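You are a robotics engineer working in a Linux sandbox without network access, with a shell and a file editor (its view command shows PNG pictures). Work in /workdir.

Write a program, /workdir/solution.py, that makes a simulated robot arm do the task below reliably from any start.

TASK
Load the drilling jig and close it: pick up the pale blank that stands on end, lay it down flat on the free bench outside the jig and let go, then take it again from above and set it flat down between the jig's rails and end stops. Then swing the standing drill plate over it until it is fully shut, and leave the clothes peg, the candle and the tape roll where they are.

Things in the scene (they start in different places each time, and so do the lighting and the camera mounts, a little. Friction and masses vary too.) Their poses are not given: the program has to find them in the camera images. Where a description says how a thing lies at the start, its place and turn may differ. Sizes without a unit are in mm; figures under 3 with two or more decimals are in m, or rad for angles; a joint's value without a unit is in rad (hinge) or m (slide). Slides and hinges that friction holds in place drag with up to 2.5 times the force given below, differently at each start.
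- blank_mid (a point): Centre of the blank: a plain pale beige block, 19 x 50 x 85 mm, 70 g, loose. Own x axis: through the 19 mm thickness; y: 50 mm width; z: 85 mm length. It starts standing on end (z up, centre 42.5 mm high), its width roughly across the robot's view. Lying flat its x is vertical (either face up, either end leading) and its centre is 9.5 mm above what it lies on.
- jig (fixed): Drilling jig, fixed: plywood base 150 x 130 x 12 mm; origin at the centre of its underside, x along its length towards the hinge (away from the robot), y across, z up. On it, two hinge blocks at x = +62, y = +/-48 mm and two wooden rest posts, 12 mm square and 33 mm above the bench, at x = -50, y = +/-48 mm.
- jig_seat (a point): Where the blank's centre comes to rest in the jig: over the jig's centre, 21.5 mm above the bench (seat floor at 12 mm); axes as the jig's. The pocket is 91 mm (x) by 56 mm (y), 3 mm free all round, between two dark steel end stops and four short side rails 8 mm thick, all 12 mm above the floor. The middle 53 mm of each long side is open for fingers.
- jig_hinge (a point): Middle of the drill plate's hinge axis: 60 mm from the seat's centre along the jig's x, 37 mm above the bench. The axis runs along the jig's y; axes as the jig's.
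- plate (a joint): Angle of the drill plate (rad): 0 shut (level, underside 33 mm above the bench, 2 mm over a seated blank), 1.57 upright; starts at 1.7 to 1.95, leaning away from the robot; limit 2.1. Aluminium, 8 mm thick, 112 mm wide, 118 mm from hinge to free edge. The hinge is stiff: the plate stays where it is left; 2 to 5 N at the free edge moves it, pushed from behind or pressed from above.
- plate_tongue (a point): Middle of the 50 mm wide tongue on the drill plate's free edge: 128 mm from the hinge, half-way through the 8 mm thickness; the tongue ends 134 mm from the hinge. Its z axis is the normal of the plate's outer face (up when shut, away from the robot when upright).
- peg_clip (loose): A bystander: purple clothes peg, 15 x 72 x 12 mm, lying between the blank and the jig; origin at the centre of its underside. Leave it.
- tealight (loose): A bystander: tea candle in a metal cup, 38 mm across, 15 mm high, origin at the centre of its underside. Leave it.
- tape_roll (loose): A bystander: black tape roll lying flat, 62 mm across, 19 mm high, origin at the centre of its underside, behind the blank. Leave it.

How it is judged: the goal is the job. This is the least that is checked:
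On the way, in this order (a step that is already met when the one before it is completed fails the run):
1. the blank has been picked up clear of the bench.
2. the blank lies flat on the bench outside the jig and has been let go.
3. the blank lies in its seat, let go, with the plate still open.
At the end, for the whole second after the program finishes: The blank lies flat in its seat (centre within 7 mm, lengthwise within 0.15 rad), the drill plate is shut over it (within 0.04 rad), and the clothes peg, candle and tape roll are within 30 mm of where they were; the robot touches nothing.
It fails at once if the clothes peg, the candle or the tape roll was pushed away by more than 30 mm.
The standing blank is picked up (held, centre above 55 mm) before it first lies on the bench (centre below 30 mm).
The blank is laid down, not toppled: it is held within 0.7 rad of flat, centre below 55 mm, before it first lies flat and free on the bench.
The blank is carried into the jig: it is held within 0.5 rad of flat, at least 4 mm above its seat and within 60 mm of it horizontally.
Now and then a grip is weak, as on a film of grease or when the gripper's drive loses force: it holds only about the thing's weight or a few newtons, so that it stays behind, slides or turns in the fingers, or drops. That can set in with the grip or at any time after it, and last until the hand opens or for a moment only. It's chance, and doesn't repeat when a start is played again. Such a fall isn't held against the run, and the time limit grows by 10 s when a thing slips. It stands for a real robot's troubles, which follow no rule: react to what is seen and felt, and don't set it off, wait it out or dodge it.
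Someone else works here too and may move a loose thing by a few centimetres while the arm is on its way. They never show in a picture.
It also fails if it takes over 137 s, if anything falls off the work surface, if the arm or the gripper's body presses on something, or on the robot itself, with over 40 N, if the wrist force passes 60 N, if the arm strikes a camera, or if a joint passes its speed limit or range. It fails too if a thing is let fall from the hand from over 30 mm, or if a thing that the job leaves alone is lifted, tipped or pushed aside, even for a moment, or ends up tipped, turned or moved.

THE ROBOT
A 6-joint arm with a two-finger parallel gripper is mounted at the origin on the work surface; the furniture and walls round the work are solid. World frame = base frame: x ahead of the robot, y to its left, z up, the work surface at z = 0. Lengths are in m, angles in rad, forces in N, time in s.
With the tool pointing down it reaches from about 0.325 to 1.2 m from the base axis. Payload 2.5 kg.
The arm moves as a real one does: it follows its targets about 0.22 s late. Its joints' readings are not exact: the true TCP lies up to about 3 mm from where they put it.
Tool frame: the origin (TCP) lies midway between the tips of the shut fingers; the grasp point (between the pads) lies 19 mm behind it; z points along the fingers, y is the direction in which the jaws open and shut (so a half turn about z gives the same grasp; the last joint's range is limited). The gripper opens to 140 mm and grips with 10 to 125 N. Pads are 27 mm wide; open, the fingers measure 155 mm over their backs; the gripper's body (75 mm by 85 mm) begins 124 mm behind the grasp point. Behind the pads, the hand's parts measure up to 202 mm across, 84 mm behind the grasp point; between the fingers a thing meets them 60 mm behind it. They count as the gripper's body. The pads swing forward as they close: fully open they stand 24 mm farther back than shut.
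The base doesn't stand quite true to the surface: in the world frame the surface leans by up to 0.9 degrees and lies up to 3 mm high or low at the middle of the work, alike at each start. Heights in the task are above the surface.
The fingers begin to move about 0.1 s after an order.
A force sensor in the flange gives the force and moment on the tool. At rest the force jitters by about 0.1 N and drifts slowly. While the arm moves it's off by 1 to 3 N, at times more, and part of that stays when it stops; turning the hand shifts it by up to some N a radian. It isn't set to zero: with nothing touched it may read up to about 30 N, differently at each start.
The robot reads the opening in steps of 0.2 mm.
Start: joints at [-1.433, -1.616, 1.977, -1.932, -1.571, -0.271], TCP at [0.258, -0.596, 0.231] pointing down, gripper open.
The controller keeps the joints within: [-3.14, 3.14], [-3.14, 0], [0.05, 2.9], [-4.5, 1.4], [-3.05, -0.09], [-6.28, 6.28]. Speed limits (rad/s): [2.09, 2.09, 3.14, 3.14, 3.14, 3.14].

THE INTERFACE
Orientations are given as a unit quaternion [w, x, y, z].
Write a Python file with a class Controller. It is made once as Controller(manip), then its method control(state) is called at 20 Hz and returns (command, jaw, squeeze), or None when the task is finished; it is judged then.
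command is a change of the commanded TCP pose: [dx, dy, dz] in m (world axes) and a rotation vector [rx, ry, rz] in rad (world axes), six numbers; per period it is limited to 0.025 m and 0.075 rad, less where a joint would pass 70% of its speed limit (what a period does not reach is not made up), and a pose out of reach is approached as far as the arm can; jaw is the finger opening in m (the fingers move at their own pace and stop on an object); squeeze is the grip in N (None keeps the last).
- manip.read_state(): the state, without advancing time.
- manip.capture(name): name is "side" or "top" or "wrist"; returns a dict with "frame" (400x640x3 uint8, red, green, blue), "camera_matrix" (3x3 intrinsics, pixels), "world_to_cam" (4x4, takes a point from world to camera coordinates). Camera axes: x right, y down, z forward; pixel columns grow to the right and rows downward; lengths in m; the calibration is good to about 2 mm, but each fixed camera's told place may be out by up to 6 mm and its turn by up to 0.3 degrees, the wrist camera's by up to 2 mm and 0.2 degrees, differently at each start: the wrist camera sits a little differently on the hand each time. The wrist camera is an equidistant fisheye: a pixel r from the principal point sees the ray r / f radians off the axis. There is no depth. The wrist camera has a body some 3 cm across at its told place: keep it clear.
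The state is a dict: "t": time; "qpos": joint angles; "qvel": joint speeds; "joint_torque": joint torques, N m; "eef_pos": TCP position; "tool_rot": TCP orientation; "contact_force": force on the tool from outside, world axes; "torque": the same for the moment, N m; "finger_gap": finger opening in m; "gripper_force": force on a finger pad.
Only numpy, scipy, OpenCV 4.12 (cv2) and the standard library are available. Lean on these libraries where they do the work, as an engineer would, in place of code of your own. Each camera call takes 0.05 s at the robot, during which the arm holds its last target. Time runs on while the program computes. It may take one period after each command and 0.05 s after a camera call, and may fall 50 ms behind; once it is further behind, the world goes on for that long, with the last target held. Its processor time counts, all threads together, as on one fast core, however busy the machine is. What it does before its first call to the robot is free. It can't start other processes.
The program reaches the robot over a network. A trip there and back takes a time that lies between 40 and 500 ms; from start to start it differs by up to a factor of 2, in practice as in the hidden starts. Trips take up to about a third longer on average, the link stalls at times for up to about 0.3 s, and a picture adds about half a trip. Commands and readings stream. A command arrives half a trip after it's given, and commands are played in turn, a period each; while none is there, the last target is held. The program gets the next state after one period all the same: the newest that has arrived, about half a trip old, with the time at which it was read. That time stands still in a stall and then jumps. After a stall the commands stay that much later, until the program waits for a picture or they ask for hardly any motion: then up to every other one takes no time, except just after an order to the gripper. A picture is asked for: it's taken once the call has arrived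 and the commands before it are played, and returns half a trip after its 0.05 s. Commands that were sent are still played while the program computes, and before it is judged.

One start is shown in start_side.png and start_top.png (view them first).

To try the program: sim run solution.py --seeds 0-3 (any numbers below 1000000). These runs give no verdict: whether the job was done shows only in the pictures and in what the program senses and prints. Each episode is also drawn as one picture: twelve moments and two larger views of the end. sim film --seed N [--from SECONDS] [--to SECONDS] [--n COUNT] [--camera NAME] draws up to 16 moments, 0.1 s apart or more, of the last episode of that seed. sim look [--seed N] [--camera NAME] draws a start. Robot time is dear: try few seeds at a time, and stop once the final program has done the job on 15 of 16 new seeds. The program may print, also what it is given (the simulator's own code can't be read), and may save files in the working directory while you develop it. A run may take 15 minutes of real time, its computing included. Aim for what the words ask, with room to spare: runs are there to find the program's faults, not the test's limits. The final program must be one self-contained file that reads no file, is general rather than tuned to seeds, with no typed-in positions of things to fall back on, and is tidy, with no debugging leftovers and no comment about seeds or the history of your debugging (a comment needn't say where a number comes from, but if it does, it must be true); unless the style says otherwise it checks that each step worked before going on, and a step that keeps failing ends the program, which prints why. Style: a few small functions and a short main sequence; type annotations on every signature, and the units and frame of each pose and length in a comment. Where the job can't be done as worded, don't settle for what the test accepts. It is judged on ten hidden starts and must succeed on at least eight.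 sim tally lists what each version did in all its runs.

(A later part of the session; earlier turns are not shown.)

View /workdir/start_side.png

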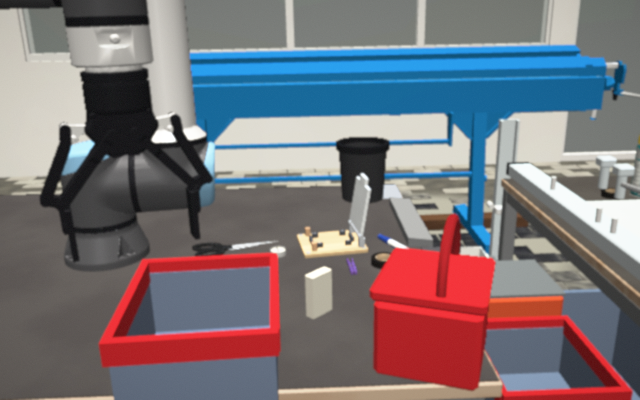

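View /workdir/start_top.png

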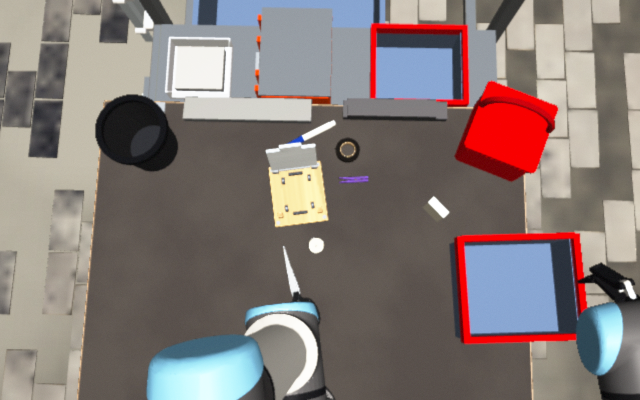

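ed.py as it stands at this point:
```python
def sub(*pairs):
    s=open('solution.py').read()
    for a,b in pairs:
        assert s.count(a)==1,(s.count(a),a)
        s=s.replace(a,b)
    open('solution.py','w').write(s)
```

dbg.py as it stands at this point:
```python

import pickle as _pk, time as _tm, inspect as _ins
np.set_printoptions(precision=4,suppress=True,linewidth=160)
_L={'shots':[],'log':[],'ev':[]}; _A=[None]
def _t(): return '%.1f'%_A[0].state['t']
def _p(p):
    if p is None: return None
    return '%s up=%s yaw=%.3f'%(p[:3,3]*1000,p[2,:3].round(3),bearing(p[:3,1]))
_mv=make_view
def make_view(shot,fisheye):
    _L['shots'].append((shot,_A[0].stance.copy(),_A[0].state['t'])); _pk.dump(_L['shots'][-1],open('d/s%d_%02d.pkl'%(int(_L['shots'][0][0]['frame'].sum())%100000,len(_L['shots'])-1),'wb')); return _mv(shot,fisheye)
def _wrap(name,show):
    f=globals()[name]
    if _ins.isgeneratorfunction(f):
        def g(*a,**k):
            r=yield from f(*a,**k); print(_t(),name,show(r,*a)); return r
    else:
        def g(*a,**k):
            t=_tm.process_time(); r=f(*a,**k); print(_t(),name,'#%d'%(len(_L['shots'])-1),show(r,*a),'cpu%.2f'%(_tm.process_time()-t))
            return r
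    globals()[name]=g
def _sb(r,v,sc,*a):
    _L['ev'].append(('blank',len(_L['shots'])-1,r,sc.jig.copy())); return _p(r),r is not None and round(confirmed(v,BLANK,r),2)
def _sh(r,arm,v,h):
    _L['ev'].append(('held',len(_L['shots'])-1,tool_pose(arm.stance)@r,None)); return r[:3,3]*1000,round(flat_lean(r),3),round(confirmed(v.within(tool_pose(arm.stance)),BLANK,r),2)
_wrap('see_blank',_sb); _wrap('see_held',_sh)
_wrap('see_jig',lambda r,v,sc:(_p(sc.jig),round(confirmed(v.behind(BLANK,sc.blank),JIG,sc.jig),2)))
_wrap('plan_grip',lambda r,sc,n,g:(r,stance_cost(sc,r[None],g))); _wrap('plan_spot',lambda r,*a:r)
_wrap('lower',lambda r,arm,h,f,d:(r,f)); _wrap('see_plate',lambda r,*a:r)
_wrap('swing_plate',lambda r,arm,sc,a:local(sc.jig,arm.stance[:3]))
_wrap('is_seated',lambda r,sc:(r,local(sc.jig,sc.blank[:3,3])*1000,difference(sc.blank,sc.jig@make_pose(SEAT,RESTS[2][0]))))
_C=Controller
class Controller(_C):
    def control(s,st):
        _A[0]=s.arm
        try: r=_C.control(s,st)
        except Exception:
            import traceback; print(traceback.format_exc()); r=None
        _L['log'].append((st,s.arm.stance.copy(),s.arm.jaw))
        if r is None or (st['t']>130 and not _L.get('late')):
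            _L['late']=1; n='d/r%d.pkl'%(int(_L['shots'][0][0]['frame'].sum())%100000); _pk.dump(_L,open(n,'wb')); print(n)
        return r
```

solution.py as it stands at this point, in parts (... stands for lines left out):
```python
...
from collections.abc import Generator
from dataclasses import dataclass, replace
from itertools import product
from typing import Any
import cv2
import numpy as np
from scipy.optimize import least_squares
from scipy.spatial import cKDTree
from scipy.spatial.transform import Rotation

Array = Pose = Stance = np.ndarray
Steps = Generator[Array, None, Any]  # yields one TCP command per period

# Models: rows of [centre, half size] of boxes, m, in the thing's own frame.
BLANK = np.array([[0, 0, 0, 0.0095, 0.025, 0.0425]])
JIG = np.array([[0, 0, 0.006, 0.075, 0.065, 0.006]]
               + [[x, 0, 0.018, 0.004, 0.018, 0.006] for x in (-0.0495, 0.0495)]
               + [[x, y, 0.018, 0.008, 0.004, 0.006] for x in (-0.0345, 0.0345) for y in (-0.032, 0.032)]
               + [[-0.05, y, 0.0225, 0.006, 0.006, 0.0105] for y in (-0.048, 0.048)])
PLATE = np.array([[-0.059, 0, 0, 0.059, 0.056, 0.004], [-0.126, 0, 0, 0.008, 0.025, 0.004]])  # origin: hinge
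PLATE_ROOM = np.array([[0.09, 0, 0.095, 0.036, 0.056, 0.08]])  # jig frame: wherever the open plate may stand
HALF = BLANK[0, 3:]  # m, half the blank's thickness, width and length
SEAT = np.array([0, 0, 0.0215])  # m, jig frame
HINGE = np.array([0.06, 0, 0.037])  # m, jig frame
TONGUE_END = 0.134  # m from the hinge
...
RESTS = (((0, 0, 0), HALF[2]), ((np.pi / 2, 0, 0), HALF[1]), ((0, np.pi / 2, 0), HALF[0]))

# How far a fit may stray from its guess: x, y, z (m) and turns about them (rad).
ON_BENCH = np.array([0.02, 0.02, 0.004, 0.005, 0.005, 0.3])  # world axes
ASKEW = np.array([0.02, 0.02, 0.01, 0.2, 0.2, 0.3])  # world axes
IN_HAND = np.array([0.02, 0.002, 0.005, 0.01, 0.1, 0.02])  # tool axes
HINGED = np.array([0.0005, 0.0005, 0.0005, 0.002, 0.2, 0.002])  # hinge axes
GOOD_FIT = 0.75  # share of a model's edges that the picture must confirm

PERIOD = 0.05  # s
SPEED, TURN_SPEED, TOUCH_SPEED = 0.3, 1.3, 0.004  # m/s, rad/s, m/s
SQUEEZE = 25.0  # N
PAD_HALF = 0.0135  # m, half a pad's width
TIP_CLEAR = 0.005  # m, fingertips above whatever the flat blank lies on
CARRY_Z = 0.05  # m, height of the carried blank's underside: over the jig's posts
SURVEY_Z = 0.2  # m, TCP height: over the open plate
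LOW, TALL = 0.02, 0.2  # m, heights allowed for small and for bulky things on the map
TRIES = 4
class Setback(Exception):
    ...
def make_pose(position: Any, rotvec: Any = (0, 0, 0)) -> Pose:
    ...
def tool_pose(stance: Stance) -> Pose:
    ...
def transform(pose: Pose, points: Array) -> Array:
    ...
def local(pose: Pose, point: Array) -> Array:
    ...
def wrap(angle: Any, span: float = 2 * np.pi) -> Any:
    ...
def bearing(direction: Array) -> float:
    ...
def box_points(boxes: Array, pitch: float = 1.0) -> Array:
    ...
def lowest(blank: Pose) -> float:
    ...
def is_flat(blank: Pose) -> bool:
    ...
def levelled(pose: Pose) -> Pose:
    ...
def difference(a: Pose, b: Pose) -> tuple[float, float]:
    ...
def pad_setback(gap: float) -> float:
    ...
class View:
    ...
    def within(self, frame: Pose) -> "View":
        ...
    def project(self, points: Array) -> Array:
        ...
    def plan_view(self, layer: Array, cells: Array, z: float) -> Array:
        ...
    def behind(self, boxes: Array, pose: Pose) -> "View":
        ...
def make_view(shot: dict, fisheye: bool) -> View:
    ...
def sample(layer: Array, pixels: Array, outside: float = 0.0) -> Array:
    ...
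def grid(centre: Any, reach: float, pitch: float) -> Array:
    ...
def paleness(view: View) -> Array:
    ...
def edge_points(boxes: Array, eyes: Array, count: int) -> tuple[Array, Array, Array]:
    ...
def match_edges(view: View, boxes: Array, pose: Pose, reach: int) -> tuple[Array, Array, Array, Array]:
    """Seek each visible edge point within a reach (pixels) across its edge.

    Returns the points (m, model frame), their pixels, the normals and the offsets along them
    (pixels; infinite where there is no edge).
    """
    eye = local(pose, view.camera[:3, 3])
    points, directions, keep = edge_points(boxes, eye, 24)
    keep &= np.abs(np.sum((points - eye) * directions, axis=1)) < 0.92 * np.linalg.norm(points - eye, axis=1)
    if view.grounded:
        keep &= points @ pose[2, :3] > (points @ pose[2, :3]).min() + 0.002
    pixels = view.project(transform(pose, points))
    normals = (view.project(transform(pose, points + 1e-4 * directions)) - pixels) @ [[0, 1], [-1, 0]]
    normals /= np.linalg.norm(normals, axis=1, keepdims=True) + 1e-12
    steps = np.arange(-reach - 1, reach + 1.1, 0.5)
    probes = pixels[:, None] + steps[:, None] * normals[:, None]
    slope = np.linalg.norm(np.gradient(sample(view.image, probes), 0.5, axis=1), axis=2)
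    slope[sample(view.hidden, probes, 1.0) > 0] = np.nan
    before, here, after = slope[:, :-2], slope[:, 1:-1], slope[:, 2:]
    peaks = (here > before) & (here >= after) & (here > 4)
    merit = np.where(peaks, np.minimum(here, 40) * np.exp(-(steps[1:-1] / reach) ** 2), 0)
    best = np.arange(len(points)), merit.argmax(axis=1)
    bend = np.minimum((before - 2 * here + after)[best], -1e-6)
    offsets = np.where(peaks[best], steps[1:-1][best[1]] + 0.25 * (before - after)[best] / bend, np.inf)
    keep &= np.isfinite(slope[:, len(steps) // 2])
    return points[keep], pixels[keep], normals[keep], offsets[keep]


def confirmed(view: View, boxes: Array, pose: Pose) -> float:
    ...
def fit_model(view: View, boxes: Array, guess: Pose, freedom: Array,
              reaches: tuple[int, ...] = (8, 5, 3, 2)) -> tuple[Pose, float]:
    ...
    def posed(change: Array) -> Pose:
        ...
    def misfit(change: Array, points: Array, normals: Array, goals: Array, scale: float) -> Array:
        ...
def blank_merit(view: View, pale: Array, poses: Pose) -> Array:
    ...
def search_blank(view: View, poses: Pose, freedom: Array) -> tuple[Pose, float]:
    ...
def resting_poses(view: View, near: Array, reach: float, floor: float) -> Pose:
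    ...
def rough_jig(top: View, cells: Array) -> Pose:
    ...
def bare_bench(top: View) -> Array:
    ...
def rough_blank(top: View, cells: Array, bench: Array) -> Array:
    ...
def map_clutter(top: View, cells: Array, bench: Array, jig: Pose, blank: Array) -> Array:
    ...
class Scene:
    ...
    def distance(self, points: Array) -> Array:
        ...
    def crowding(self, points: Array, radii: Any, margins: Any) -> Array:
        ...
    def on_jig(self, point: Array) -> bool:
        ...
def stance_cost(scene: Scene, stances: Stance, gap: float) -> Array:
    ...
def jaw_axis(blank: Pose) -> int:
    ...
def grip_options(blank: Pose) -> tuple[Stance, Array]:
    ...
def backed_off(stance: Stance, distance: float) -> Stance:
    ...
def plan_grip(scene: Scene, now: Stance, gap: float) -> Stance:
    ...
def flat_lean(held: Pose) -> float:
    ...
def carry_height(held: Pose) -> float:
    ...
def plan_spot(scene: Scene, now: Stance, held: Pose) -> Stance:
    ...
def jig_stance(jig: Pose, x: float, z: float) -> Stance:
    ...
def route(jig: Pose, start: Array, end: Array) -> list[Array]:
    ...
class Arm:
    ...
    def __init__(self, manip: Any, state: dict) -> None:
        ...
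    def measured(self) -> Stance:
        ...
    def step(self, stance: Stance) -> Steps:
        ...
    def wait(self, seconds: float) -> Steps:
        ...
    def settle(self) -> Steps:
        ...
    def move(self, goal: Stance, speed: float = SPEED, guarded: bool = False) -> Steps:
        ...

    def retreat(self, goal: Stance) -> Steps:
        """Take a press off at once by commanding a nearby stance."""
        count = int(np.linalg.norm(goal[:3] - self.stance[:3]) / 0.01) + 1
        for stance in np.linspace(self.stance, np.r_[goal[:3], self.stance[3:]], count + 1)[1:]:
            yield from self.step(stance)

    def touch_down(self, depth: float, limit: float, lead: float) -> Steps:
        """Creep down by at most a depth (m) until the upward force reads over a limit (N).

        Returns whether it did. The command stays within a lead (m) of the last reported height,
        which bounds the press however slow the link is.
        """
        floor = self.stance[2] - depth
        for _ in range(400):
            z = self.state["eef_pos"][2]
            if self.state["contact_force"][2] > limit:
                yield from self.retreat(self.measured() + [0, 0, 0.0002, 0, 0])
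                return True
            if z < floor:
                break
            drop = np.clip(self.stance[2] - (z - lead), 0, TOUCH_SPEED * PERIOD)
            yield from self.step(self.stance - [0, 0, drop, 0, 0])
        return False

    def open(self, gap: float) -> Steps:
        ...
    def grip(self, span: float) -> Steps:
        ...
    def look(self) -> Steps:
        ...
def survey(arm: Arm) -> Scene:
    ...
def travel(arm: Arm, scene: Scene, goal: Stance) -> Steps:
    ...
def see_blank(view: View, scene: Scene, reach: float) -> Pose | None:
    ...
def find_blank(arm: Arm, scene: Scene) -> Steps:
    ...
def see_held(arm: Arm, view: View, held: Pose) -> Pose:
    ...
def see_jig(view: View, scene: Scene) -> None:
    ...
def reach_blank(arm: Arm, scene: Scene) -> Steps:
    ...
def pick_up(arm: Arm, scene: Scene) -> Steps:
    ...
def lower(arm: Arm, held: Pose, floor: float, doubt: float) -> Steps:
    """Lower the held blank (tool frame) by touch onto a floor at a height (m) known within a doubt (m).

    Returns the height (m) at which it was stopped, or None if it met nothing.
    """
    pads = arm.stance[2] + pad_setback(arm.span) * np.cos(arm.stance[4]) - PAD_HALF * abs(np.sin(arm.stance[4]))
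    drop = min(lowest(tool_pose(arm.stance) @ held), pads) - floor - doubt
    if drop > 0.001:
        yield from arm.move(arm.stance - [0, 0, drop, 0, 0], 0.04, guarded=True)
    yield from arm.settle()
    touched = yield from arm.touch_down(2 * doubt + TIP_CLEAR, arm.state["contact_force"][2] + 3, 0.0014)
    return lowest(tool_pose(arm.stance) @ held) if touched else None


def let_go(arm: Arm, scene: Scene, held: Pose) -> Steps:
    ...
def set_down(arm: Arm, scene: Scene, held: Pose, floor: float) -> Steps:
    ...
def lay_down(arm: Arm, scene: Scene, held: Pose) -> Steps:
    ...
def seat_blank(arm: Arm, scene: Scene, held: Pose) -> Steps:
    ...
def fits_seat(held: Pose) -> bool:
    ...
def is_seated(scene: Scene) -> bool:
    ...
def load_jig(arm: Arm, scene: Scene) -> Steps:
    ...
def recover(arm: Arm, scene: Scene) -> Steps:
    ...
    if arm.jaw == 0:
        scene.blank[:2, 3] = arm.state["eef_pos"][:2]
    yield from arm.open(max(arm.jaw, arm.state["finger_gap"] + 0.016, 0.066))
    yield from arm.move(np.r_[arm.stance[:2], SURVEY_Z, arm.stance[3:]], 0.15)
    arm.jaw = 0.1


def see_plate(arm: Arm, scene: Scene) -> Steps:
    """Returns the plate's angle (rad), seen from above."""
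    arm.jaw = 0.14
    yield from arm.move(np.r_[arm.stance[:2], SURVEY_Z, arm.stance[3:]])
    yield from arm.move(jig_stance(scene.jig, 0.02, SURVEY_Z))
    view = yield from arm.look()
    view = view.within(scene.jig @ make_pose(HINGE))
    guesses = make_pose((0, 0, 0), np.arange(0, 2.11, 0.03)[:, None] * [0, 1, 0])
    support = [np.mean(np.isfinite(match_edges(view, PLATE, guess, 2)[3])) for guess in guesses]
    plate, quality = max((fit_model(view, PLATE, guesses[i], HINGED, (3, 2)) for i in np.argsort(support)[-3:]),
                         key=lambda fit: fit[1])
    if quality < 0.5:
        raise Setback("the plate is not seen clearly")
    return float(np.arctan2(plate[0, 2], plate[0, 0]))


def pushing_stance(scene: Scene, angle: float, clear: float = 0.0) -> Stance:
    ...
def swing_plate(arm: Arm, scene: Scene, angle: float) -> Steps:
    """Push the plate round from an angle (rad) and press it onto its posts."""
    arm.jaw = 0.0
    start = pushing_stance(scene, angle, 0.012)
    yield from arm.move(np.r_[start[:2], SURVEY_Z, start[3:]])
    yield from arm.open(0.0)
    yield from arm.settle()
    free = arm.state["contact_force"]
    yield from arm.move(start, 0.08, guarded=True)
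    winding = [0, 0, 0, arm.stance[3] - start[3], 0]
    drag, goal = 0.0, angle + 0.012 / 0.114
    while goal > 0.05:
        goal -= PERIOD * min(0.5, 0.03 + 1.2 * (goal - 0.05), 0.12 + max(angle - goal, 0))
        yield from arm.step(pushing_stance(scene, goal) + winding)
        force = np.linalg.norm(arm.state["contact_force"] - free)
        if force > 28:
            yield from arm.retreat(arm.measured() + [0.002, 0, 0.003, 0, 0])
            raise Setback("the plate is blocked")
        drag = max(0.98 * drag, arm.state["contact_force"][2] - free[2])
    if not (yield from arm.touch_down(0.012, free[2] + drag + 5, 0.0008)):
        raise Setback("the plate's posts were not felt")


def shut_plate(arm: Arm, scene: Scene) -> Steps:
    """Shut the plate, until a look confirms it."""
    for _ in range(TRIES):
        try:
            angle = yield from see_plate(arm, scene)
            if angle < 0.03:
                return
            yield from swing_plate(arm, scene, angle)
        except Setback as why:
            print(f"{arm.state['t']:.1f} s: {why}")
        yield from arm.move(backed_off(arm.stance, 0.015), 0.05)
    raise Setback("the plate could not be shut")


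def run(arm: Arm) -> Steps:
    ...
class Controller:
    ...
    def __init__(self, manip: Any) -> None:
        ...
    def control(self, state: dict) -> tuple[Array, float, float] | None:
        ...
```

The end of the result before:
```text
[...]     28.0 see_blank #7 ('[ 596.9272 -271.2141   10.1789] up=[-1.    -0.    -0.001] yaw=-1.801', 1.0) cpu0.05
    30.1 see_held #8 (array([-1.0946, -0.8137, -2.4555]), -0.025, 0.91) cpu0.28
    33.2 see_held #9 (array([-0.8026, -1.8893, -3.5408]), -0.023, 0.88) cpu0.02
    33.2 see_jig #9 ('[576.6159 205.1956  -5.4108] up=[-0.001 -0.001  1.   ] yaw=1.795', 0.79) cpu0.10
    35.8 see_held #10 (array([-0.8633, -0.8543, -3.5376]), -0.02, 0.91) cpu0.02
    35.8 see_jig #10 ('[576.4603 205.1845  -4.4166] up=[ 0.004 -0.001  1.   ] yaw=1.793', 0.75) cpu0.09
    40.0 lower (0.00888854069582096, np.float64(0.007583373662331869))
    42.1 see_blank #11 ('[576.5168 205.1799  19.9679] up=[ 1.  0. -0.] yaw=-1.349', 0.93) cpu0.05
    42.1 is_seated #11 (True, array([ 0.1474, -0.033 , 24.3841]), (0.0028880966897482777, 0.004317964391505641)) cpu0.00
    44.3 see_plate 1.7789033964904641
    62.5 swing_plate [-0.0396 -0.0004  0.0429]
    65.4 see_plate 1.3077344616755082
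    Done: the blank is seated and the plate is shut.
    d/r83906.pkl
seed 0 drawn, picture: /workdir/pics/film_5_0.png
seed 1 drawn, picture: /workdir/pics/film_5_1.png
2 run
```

```bash
cd /workdir; cat > show.py <<'E'
import sys,pickle,cv2,numpy as np
ims=[]
for a in sys.argv[1:]:
    f=pickle.load(open(f'd/s{a}.pkl','rb'))[0]['frame'][60:400,190:500,::-1]
    f=cv2.resize(f,None,fx=1.7,fy=1.7,interpolation=cv2.INTER_CUBIC);cv2.putText(f,a,(5,20),0,.7,(0,255,0),2);ims.append(f)
while len(ims)%3: ims.append(ims[0]*0)
cv2.imwrite('m.png',np.vstack([np.hstack(ims[i:i+3]) for i in range(0,len(ims),3)]))
E
python3 show.py 71400_{08,09,12,13,14,15} 83906_{10,11,13}
```

View /workdir/m.png

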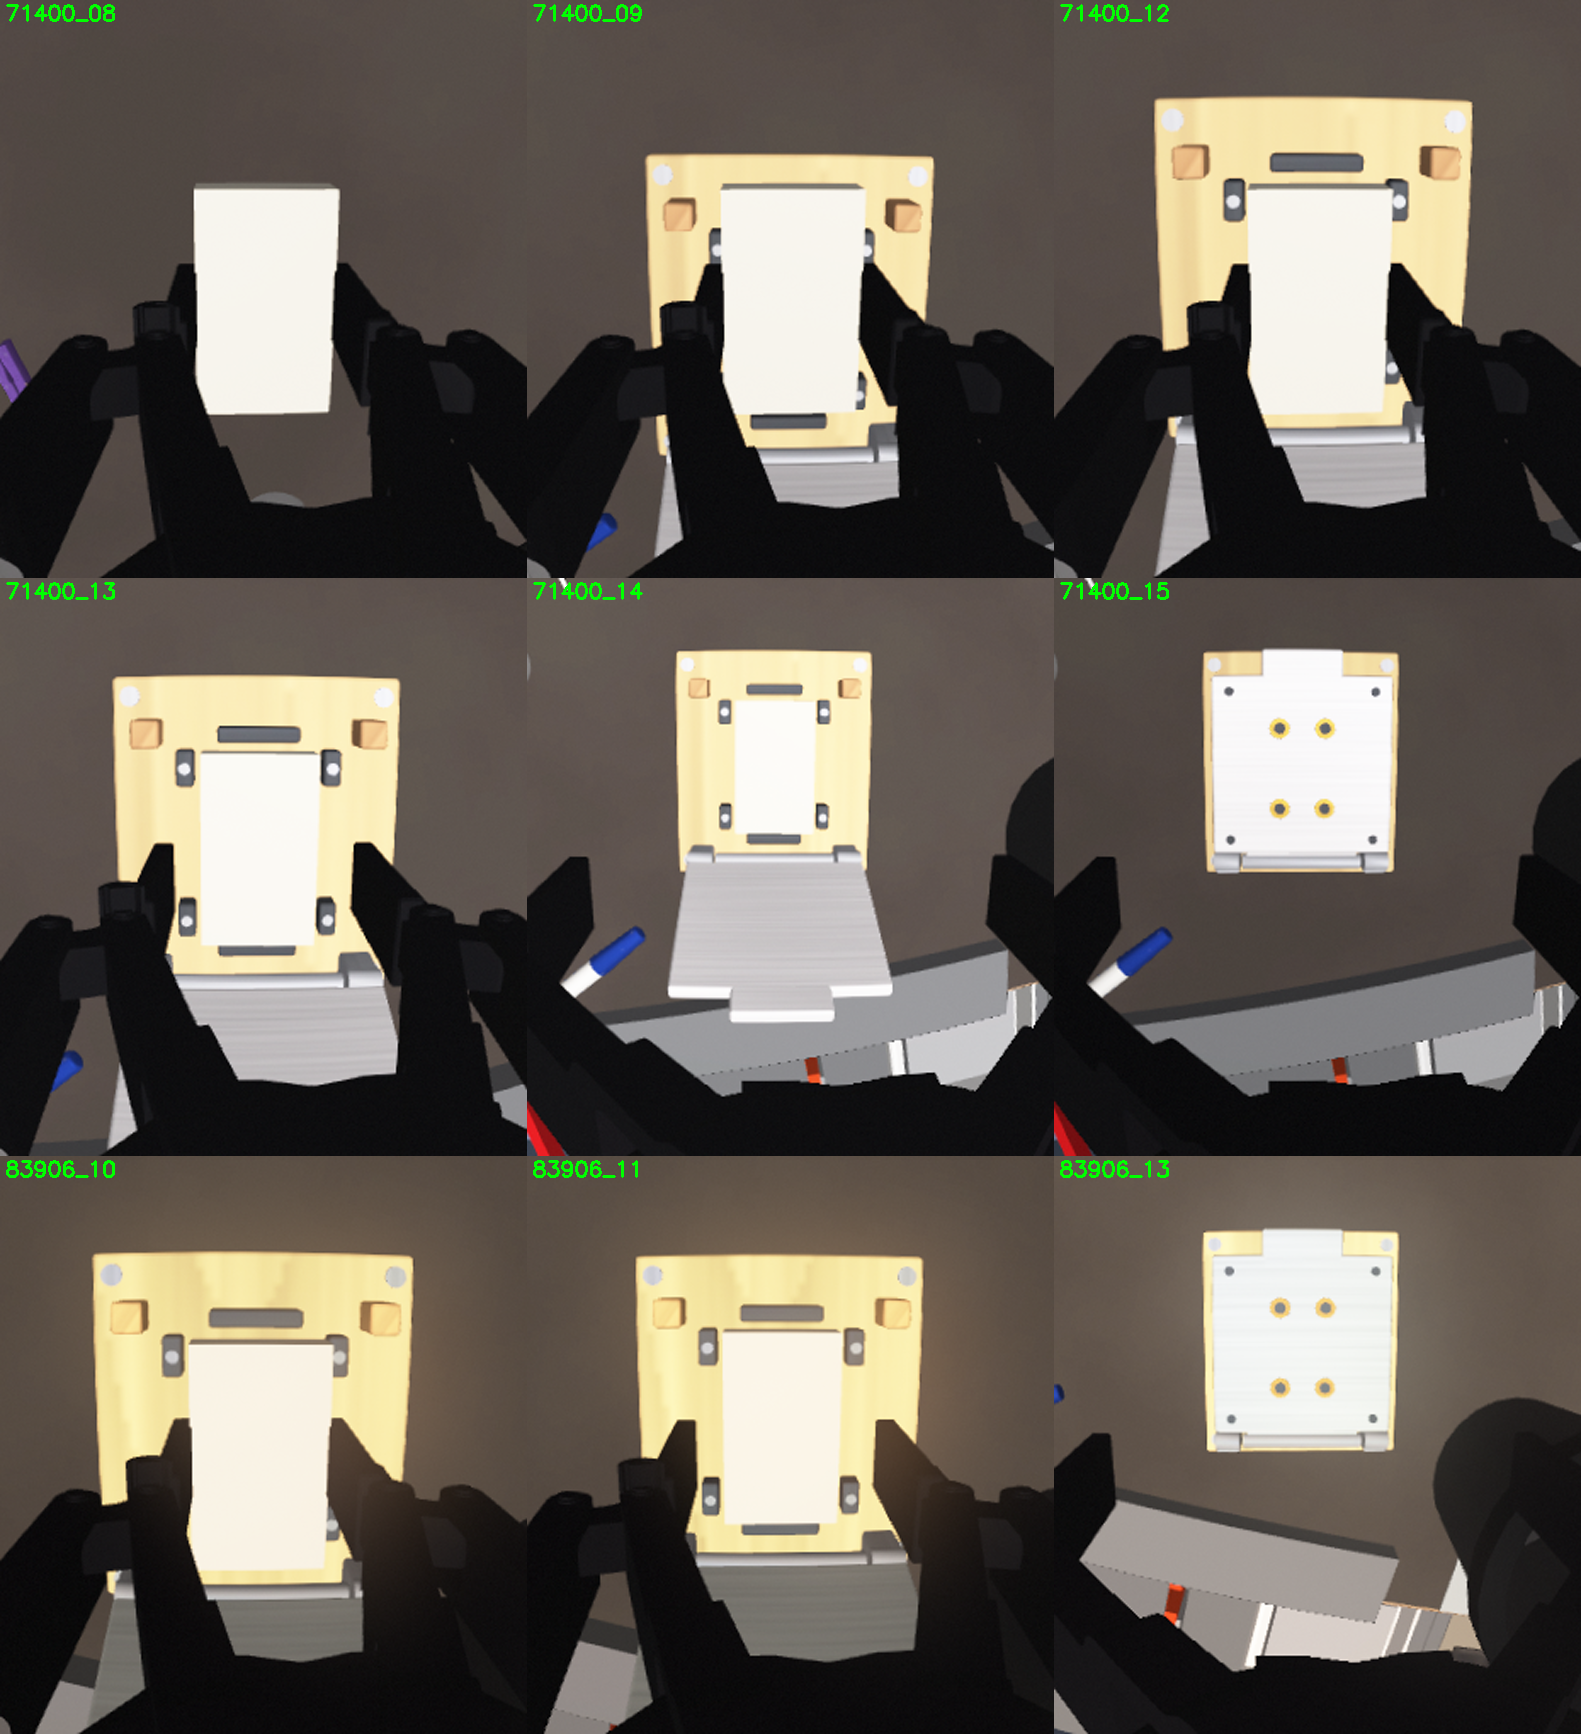

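```bash
cd /workdir; cat > t3.py <<'E'
import pickle,numpy as np,cv2,solution as S
np.set_printoptions(precision=1,suppress=True,linewidth=170)
orig=S.match_edges
def run(delta,shrink):
    def me(view,boxes,pose,reach):
        p,px,n,o=orig(view,boxes,pose,reach)
        f=np.where(np.isfinite(o),o,0)
        if len(o)==0: return p,px,n,o
        v=S.sample(view.image,px[:,None]+(f[:,None]+[-1.5,1.5])[...,None]*n[:,None]).mean(2)
        return p,px,n,o+delta*np.clip((v[:,1]-v[:,0])/100,-1,1)
    S.match_edges=me
    J=S.JIG.copy();J[0,3:5]-=shrink
    for r in ('71400','83906'):
        L=pickle.load(open(f'd/r{r}.pkl','rb'));out=[];jz=[];hz=[]
        for k,i,p,j in L['ev']:
            v=S.make_view(L['shots'][i][0],True);T=S.tool_pose(L['shots'][i][1])
            if k=='blank':
                out.append(S.fit_model(v,S.BLANK,p,S.ON_BENCH,(3,2,2))[0][2,3]*1000)
                if S.is_flat(p) and p[2,3]>.016:
                    jz=[S.fit_model(S.make_view(L['shots'][m][0],True).behind(S.BLANK,p),B,j,S.ON_BENCH,(3,2,2))[0][2,3]*1000+21.5 for m in (i,i+1) for B in (J,J[1:])]
            else: hz.append(S.fit_model(v.within(T),S.BLANK,np.linalg.inv(T)@p,S.IN_HAND,(3,2,2))[0][2,3]*1000)
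        print(delta,shrink,r,np.array(out),'held',np.array(hz),'jig',np.array(jz))
for d in (0,.15,.3,.45): run(d,0)
run(.3,.0007)
S.match_edges=orig
for r in ('71400','83906'):
    L=pickle.load(open(f'd/r{r}.pkl','rb'));g=[x for x in L['log'] if 44<x[0]['t']<63]
    for st,c,j in g[::10]: print(round(st['t'],1),c[:3]*1000,(st['eef_pos']-c[:3])*1000,st['contact_force']-g[60][0]['contact_force'],round(st['finger_gap'],3))
E
OMP_NUM_THREADS=1 python3 t3.py
```

```text
0 0 71400 [50.4 42.8 41.1  9.9  7.9 20.5] held [ -3.8  -2.3  -3.  -26.1  -3.4  -3.6  -3.8] jig [17.6 16.7 16.2 16.2]
0 0 83906 [50.8 43.  42.1 11.8 10.1 20. ] held [-4.2 -2.3 -2.8 -3.6 -3.6] jig [16.7 16.8 16.  15.3]
0.15 0 71400 [49.4 41.9 40.7  9.   7.4 20.1] held [ -3.4  -1.9  -2.7 -24.8  -3.4  -3.6  -4. ] jig [17.4 17.2 15.6 17. ]
0.15 0 83906 [49.7 42.2 41.6 10.9  9.5 19.6] held [-3.6 -1.9 -2.4 -3.7 -3.7] jig [16.3 17.2 15.2 17. ]
0.3 0 71400 [48.2 41.1 40.2  8.4  6.7 19.6] held [ -2.8  -1.3  -2.1 -22.7  -3.5  -3.6  -4. ] jig [17.3 17.7 14.8 18.2]
0.3 0 83906 [48.7 41.3 41.2 10.2  9.  19.2] held [-3.  -1.4 -1.9 -3.8 -3.8] jig [16.  17.6 14.2 17.7]
0.45 0 71400 [46.7 40.3 39.6  7.6  6.  18.9] held [ -2.1  -0.8  -1.6 -25.   -3.6  -3.7  -4.2] jig [17.1 18.2 14.2 19.2]
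0.45 0 83906 [47.6 40.3 40.9  9.7  8.3 18.8] held [-2.5 -0.8 -1.5 -3.7 -3.7] jig [15.7 18.1 13.4 18.4]
0.3 0.0007 71400 [48.2 41.1 40.2  8.4  6.7 19.6] held [ -2.8  -1.3  -2.1 -22.7  -3.5  -3.6  -4. ] jig [19.3 17.7 18.2 18.2]
0.3 0.0007 83906 [48.7 41.3 41.2 10.2  9.  19.2] held [-3.  -1.4 -1.9 -3.8 -3.8] jig [18.3 17.6 17.6 17.7]
44.0 [545.  165.   24.4] [ 0.   0.  -8.3] [ 0.8 -0.2  0.4] 0.066
44.5 [545. 165.  61.] [ -0.1  -0.  -40.3] [ 1.   0.1 -0.6] 0.066
45.5 [545.  165.   63.2] [ 0.  -0.  -2.1] [ 0.4 -0.1 -0.1] 0.066
46.0 [545.  165.  177.2] [  -0.3   -0.  -110.3] [ 0.7 -0.1 -1.5] 0.118
46.5 [557.5 163.2 196.8] [-11.4   1.9 -28.9] [1.7 1.  0.2] 0.14
47.0 [565.6 162.  194.7] [-9.9  1.5  2.2] [ 0.4  0.5 -0.3] 0.14
48.0 [640.9 147.1 198.3] [-75.   14.8  -3.6] [0. 0. 0.] 0.128
48.5 [675.6 140.2 200. ] [-39.9   8.1  -1.3] [ 0.3 -0.1  0.9] 0.003
49.0 [675.6 140.2 200. ] [-0.7  0.1 -0. ] [0.6 0.1 0.3] 0.0
49.5 [675.6 140.2 178.7] [ 0.  -0.  21.2] [0.4 0.1 0.6] 0.0
50.0 [675.6 140.2 140.6] [ 0.1 -0.  39.8] [ 1.  -0.1  0.6] 0.0
50.5 [675.6 140.2 134.3] [ 0.  -0.   9.6] [ 0.1  0.1 -0.1] 0.0
51.0 [670.7 141.1 136. ] [ 5.  -1.  -1.7] [ 0.6 -0.1  0.6] 0.0
51.5 [663.4 142.6 138.5] [ 8.8 -1.7 -3.1] [1.  0.4 0.3] 0.0
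52.0 [653.2 144.6 141.4] [11.7 -2.3 -3.4] [ 0.9 -0.2  0.6] 0.0
52.5 [636.2 148.  144.6] [19.7 -3.9 -3.6] [ 3.8 -0.9  0.2] 0.0
53.0 [610.3 153.1 145.5] [30.6 -6.1 -0.9] [ 3.9 -0.8  3.7] -0.0
53.5 [582.9 158.5 140. ] [34.4 -6.8  6. ] [ 3.2 -1.2  3.4] -0.0
54.0 [557.7 163.5 127.8] [31.3 -6.2 14.2] [ 2.2 -0.6  3.3] -0.0
54.5 [536.3 167.8 109.7] [26.9 -5.3 21.4] [ 1.4 -0.9  3.4] -0.0
55.0 [519.9 171.   86.6] [20.9 -4.2 27.3] [ 0.7 -1.2  2.7] -0.0
55.5 [511.1 172.8  65.3] [12.5 -2.5 26.8] [ 2.  -1.9  1.7] -0.0
56.0 [508.1 173.4  53.2] [ 4.9 -1.  16.8] [ 1.9 -0.8  1.8] -0.0
56.5 [507.  173.6  46.5] [ 1.9 -0.4  9.1] [ 2.6 -0.9  1.9] -0.0
57.0 [506.6 173.7  42.9] [ 0.9 -0.2  5.3] [ 2.  -0.5  2.2] -0.0
57.5 [506.5 173.7  41.4] [ 0.6 -0.1  2.4] [ 2.5 -0.3  1.8] -0.0
58.0 [506.5 173.7  40.9] [ 0.3 -0.1  0.8] [ 2.2 -0.2  1.6] -0.0
58.5 [506.5 173.7  40.4] [ 0.3 -0.1  0.8] [ 2.  -0.2  2. ] -0.0
59.0 [506.5 173.7  39.9] [ 0.3 -0.1  0.8] [1.8 0.1 1.7] -0.0
59.5 [506.5 173.7  39.3] [ 0.3 -0.1  0.8] [ 1.9 -0.1  1.8] -0.0
60.0 [506.5 173.7  38.7] [ 0.2 -0.   0.8] [ 1.9 -0.2  1.9] -0.0
60.5 [506.5 173.7  38.2] [ 0.2 -0.   0.8] [ 1.3 -0.   2. ] -0.0
61.0 [506.5 173.7  37.6] [ 0.2 -0.   0.8] [ 1.5 -0.6  2.4] -0.0
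61.5 [506.5 173.7  37. ] [ 0.2 -0.   0.8] [-1.1 -0.8  7. ] 0.0
62.0 [506.7 173.7  50.7] [  0.1  -0.  -12.9] [-2.3 -0.2  7. ] 0.0
62.5 [506.7 173.7  90.2] [  0.1  -0.  -41.8] [ 0.8 -0.1  0.6] 0.0
44.4 [597.1 210.  195.7] [-2.  -0.4 -0.1] [ 0.   0.1 -0.4] 0.14
44.9 [687.9 230.4 199.9] [-88.5 -19.9  -4. ] [-0.9 -0.1 -0.8] 0.097
45.5 [689.9 230.9 200. ] [-10.9  -2.6  -0.3] [ 0.6  0.  -0.2] 0.0
46.0 [689.9 230.9 199.4] [-0.1 -0.   0.5] [-0.3 -0.1 -0.4] 0.0
46.4 [689.9 230.9 166.7] [ 0.   0.  32.8] [-0.3  0.5 -0.4] 0.0
47.0 [689.9 230.9 141.3] [ 0.1  0.  29.5] [-0.3  0.9 -0.5] 0.0
47.4 [688.6 230.6 141.1] [1.1 0.3 1.8] [0. 0. 0.] 0.0
47.9 [681.1 228.9 143.1] [ 8.1  1.8 -2. ] [ 0.9  0.3 -0.1] 0.0
48.5 [672.7 227.  144.8] [ 9.2  2.  -1.9] [ 0.5  0.3 -0.5] 0.0
48.9 [659.3 224.  146.5] [14.7  3.3 -1.8] [ 4.3  0.9 -2.6] 0.0
49.4 [639.4 219.5 146.6] [22.1  5.  -0. ] [ 4.8  1.5 -1. ] 0.0
49.9 [612.9 213.5 141.1] [29.8  6.6  6.1] [5.  1.6 0.9] 0.0
50.4 [587.9 207.9 128.8] [29.2  6.5 13.9] [3.5 0.7 4.7] 0.0
50.9 [566.6 203.  110.6] [25.1  5.5 20.6] [ 2.3 -0.1  6.4] -0.0
51.5 [550.4 199.4  87.5] [19.   4.1 25.6] [ 0.5 -1.6  5.7] -0.0
51.9 [541.6 197.4  66.2] [11.1  2.2 24.7] [ 0.3 -2.7  4.3] -0.0
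52.5 [538.6 196.7  53.9] [ 4.3  0.6 14.8] [ 2.3 -2.7  3.3] -0.0
52.9 [537.6 196.5  47.2] [2.1 0.1 8.7] [ 3.4 -2.5  3.3] 0.0
53.5 [537.2 196.4  43.5] [ 1.3 -0.1  4.8] [ 3.1 -2.5  3.6] 0.0
53.9 [537.1 196.3  42. ] [ 1.  -0.1  2.5] [ 3.2 -2.4  3.5] 0.0
54.4 [537.1 196.3  41.9] [ 0.8 -0.2  0.8] [ 3.1 -2.1  3.4] 0.0
54.9 [537.1 196.3  41.6] [ 0.8 -0.2  0.8] [ 3.  -2.1  3.1] 0.0
55.4 [537.1 196.3  41.4] [ 0.7 -0.2  0.8] [ 2.8 -1.9  3.5] 0.0
56.0 [537.1 196.3  41.1] [ 0.7 -0.2  0.8] [ 3.  -1.9  3.2] 0.0
56.4 [537.1 196.3  40.9] [ 0.7 -0.2  0.8] [ 3.  -1.8  3.2] 0.0
57.0 [537.1 196.3  40.6] [ 0.7 -0.2  0.8] [ 2.8 -1.9  3.5] 0.0
57.5 [537.1 196.3  40.3] [ 0.7 -0.2  0.8] [ 2.7 -2.   3.3] 0.0
58.0 [537.1 196.3  40. ] [ 0.7 -0.2  0.8] [ 2.6 -1.7  3.3] 0.0
58.4 [537.1 196.3  39.7] [ 0.7 -0.2  0.8] [ 2.5 -1.8  3.6] 0.0
59.0 [537.1 196.3  39.4] [ 0.6 -0.2  0.8] [ 2.8 -1.9  3.4] 0.0
59.5 [537.1 196.3  39.1] [ 0.6 -0.2  0.8] [ 2.4 -2.1  3.2] 0.0
59.9 [537.1 196.3  38.8] [ 0.7 -0.2  0.8] [ 2.4 -2.1  3.3] 0.0
60.5 [537.1 196.3  38.5] [ 0.6 -0.2  0.8] [ 1.7 -2.9  3.4] 0.0
60.9 [537.1 196.3  38.2] [ 0.6 -0.2  0.8] [ 1.5 -2.5  3.9] 0.0
61.4 [537.1 196.3  37.9] [ 0.6 -0.2  0.8] [ 1.  -2.9  4.2] 0.0
61.9 [537.1 196.3  37.6] [ 0.6 -0.2  0.8] [ 1.  -2.7  4.6] 0.0
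62.5 [537.1 196.3  37.3] [ 0.6 -0.2  0.8] [-1.1 -3.1  8.3] 0.0
62.9 [537.7 196.1  51. ] [  0.   -0.  -12.9] [-2.1 -2.4  7.2] 0.0
```

```bash
cd /workdir; python3 - <<'E'
from ed import sub
sub(('''    def touch_down(self, depth: float, limit: float, lead: float) -> Steps:
        """Creep down by at most a depth (m) until the upward force reads over a limit (N).

        Returns whether it did. The command stays within a lead (m) of the last reported height,
        which bounds the press however slow the link is.
        """
        floor = self.stance[2] - depth
        for _ in range(400):
            z = self.state["eef_pos"][2]
''','''    def touch_down(self, depth: float, limit: float, speed: float) -> Steps:
        """Creep down (m/s) by at most a depth (m) until the upward force reads over a limit (N).

        Returns whether it did. While the link is stalled the hand goes no further.
        """
        floor, seen = self.stance[2] - depth, None
        while self.stance[2] > floor:
'''),
('''            if z < floor:
                break
            drop = np.clip(self.stance[2] - (z - lead), 0, TOUCH_SPEED * PERIOD)
            yield from self.step(self.stance - [0, 0, drop, 0, 0])
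''','''            fresh, seen = self.state["t"] != seen, self.state["t"]
            yield from self.step(self.stance - [0, 0, fresh * speed * PERIOD, 0, 0])
'''),
('touch_down(2 * doubt + TIP_CLEAR, arm.state["contact_force"][2] + 3, 0.0014)','touch_down(2 * doubt + 0.008, arm.state["contact_force"][2] + 3, 0.0022)'),
("free[2] + drag + 5, 0.0008))","free[2] + drag + 4, 0.0015))"),
("SPEED, TURN_SPEED, TOUCH_SPEED = 0.3, 1.3, 0.004  # m/s, rad/s, m/s","SPEED, TURN_SPEED = 0.28, 1.2  # m/s, rad/s"),
("[[0, 0, 0.006, 0.075, 0.065, 0.006]]\n","[[0, 0, 0.006, 0.0743, 0.0643, 0.006]]  # the base's rounded rim does not show\n"),
('''    slope = np.linalg.norm(np.gradient(sample(view.image, probes), 0.5, axis=1), axis=2)
''','''    change = np.gradient(sample(view.image, probes), 0.5, axis=1)
    slope = np.linalg.norm(change, axis=2)
'''),
('''    keep &= np.isfinite(slope''','''    offsets += BLEED * np.clip(change[:, 1:-1][best].mean(axis=1) / 45, -1, 1)
    keep &= np.isfinite(slope'''),
("GOOD_FIT =","BLEED = 0.35  # pixels by which a bright face spreads over a dark one\nGOOD_FIT ="),
('''    support = [np.mean(np.isfinite(match_edges(view, PLATE, guess, 2)[3])) for guess in guesses]
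    plate, quality = max((fit_model(view, PLATE, guesses[i], HINGED, (3, 2)) for i in np.argsort(support)[-3:]),
                         key=lambda fit: fit[1])
    if quality < 0.5:
        raise Setback("the plate is not seen clearly")
    return float(np.arctan2(plate[0, 2], plate[0, 0]))
''','''    plate, quality = fit_model(view, PLATE, max(guesses, key=outline_seen), HINGED, (3, 2))
    if quality < 0.4:
        raise Setback("the plate is not seen clearly")
    return float(np.arctan2(plate[0, 2], plate[0, 0]))
'''),
('''def see_plate(arm: Arm, scene: Scene) -> Steps:
    """Returns the plate's angle (rad), seen from above."""
    arm.jaw = 0.14
    yield from arm.move(np.r_[arm.stance[:2], SURVEY_Z, arm.stance[3:]])
    yield from arm.move(jig_stance(scene.jig, 0.02, SURVEY_Z))
    view = yield from arm.look()
    view = view.within(scene.jig @ make_pose(HINGE))
''','''def plate_angle(view: View, jig: Pose) -> float:
    """The plate's angle (rad) in a view from above."""
    def outline_seen(plate: Pose) -> int:
        _, pixels, _, offsets = match_edges(view, PLATE, plate, 2)
        return len(np.unique(pixels[np.isfinite(offsets)] // 6, axis=0))

    view = view.within(jig @ make_pose(HINGE))
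'''),
('''            angle = yield from see_plate(arm, scene)
''','''            arm.jaw = 0.14
            yield from arm.move(np.r_[arm.stance[:2], SURVEY_Z, arm.stance[3:]])
            yield from arm.move(jig_stance(scene.jig, 0.02, SURVEY_Z))
            angle = plate_angle((yield from arm.look()), scene.jig)
'''),
("while goal > 0.05:","while goal > 0.04:"),
("min(0.5, 0.03 + 1.2 * (goal - 0.05), 0.12 + max(angle - goal, 0))","min(0.5, 0.02 + 1.5 * (goal - 0.04), 0.25 + max(angle - goal, 0))"),
)
E
sed -i "s/_wrap('see_plate'/_wrap('plate_angle'/" dbg.py
cat > t4.py <<'E'
import pickle,numpy as np,cv2,solution as S,viz
np.set_printoptions(precision=3,suppress=True,linewidth=170)
for r in ('71400','83906'):
    L=pickle.load(open(f'd/r{r}.pkl','rb'));j=L['ev'][-1][3]
    v=S.make_view(L['shots'][-3][0],True);j=S.fit_model(v.behind(S.BLANK,L['ev'][-1][2]),S.JIG,j,S.ON_BENCH,(3,2,2))[0]
    for i in (-2,-1):
        v=S.make_view(L['shots'][i][0],True);a=S.plate_angle(v,j);w=v.within(j@S.make_pose(S.HINGE))
        def o(a):
            _,px,_,of=S.match_edges(w,S.PLATE,S.make_pose((0,0,0),(0,a,0)),2);return len(np.unique(px[np.isfinite(of)]//6,axis=0))
        print(r,a,S.confirmed(w,S.PLATE,S.make_pose((0,0,0),(0,a,0))),[o(x) for x in np.arange(0,2.11,.03)])
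L=pickle.load(open(f'd/r71400.pkl','rb'))
v=S.make_view(L['shots'][8][0],True).within(S.tool_pose(L['shots'][8][1]))
h=[np.linalg.inv(S.tool_pose(L['shots'][8][1]))@e[2] for e in L['ev'] if e[1]==8][0]
h=S.fit_model(v,S.BLANK,h,S.IN_HAND)[0]
ims=[]
for i in (8,9,12):
    v=S.make_view(L['shots'][i][0],True).within(S.tool_pose(L['shots'][i][1]))
    print(S.confirmed(v,S.BLANK,h),S.fit_model(v,S.BLANK,h,S.IN_HAND,(4,3,2))[1])
    p,px,n,o=S.match_edges(v,S.BLANK,h,2);im=viz.base(v,4)
    for u,k in zip(px,o): cv2.circle(im,tuple(((u+.5)*4).astype(int)),2,(0,200,0) if abs(k)<1 else (0,0,255) if np.isfinite(k) else (255,0,0),-1)
    ims.append(im[640:1280,1150:1650])
cv2.imwrite('m.png',np.hstack(ims))
E
OMP_NUM_THREADS=1 python3 t4.py
```

View /workdir/m.png

```text
71400 1.8978550834085972 0.25595238095238093 [32, 40, 42, 46, 47, 49, 51, 66, 72, 69, 73, 62, 57, 58, 62, 59, 59, 64, 63, 63, 55, 60, 55, 59, 54, 48, 34, 31, 29, 26, 28, 26, 16, 10, 7, 7, 7, 10, 14, 16, 19, 28, 30, 35, 40, 55, 26, 26, 22, 22, 22, 20, 20, 27, 29, 38, 42, 53, 61, 52, 71, 74, 78, 98, 63, 86, 69, 58, 68, 64, 53]
71400 0.06350119866645777 0.12751677852348994 [72, 74, 72, 77, 77, 76, 77, 82, 80, 72, 71, 52, 53, 56, 55, 54, 51, 52, 47, 44, 43, 43, 42, 42, 45, 36, 43, 43, 41, 34, 33, 27, 21, 19, 22, 24, 29, 27, 30, 30, 26, 40, 43, 38, 49, 33, 47, 17, 17, 17, 17, 17, 17, 17, 17, 18, 26, 28, 36, 41, 43, 45, 45, 42, 40, 37, 35, 28, 28, 26, 24]
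83906 1.776986045717069 0.43452380952380953 [38, 39, 45, 47, 48, 56, 59, 54, 66, 68, 63, 60, 55, 61, 64, 61, 63, 64, 65, 58, 50, 56, 56, 53, 48, 33, 23, 19, 14, 12, 11, 7, 4, 0, 1, 3, 7, 8, 12, 16, 19, 28, 28, 20, 20, 34, 18, 18, 18, 21, 24, 25, 21, 27, 21, 31, 47, 69, 66, 90, 65, 89, 60, 63, 51, 59, 57, 50, 48, 49, 43]
83906 0.07619125232644702 0.28125 [72, 73, 73, 79, 77, 73, 74, 85, 79, 69, 67, 52, 55, 59, 52, 48, 47, 42, 41, 39, 37, 39, 36, 40, 42, 38, 41, 33, 34, 27, 28, 18, 15, 11, 16, 18, 25, 18, 20, 24, 18, 34, 37, 26, 40, 32, 36, 16, 16, 16, 16, 20, 25, 32, 34, 43, 41, 43, 36, 36, 29, 26, 24, 23, 27, 34, 39, 44, 40, 40, 41]
0.8636363636363636 0.8636363636363636
0.6172839506172839 0.6153846153846154
0.8307692307692308 0.8615384615384616
```

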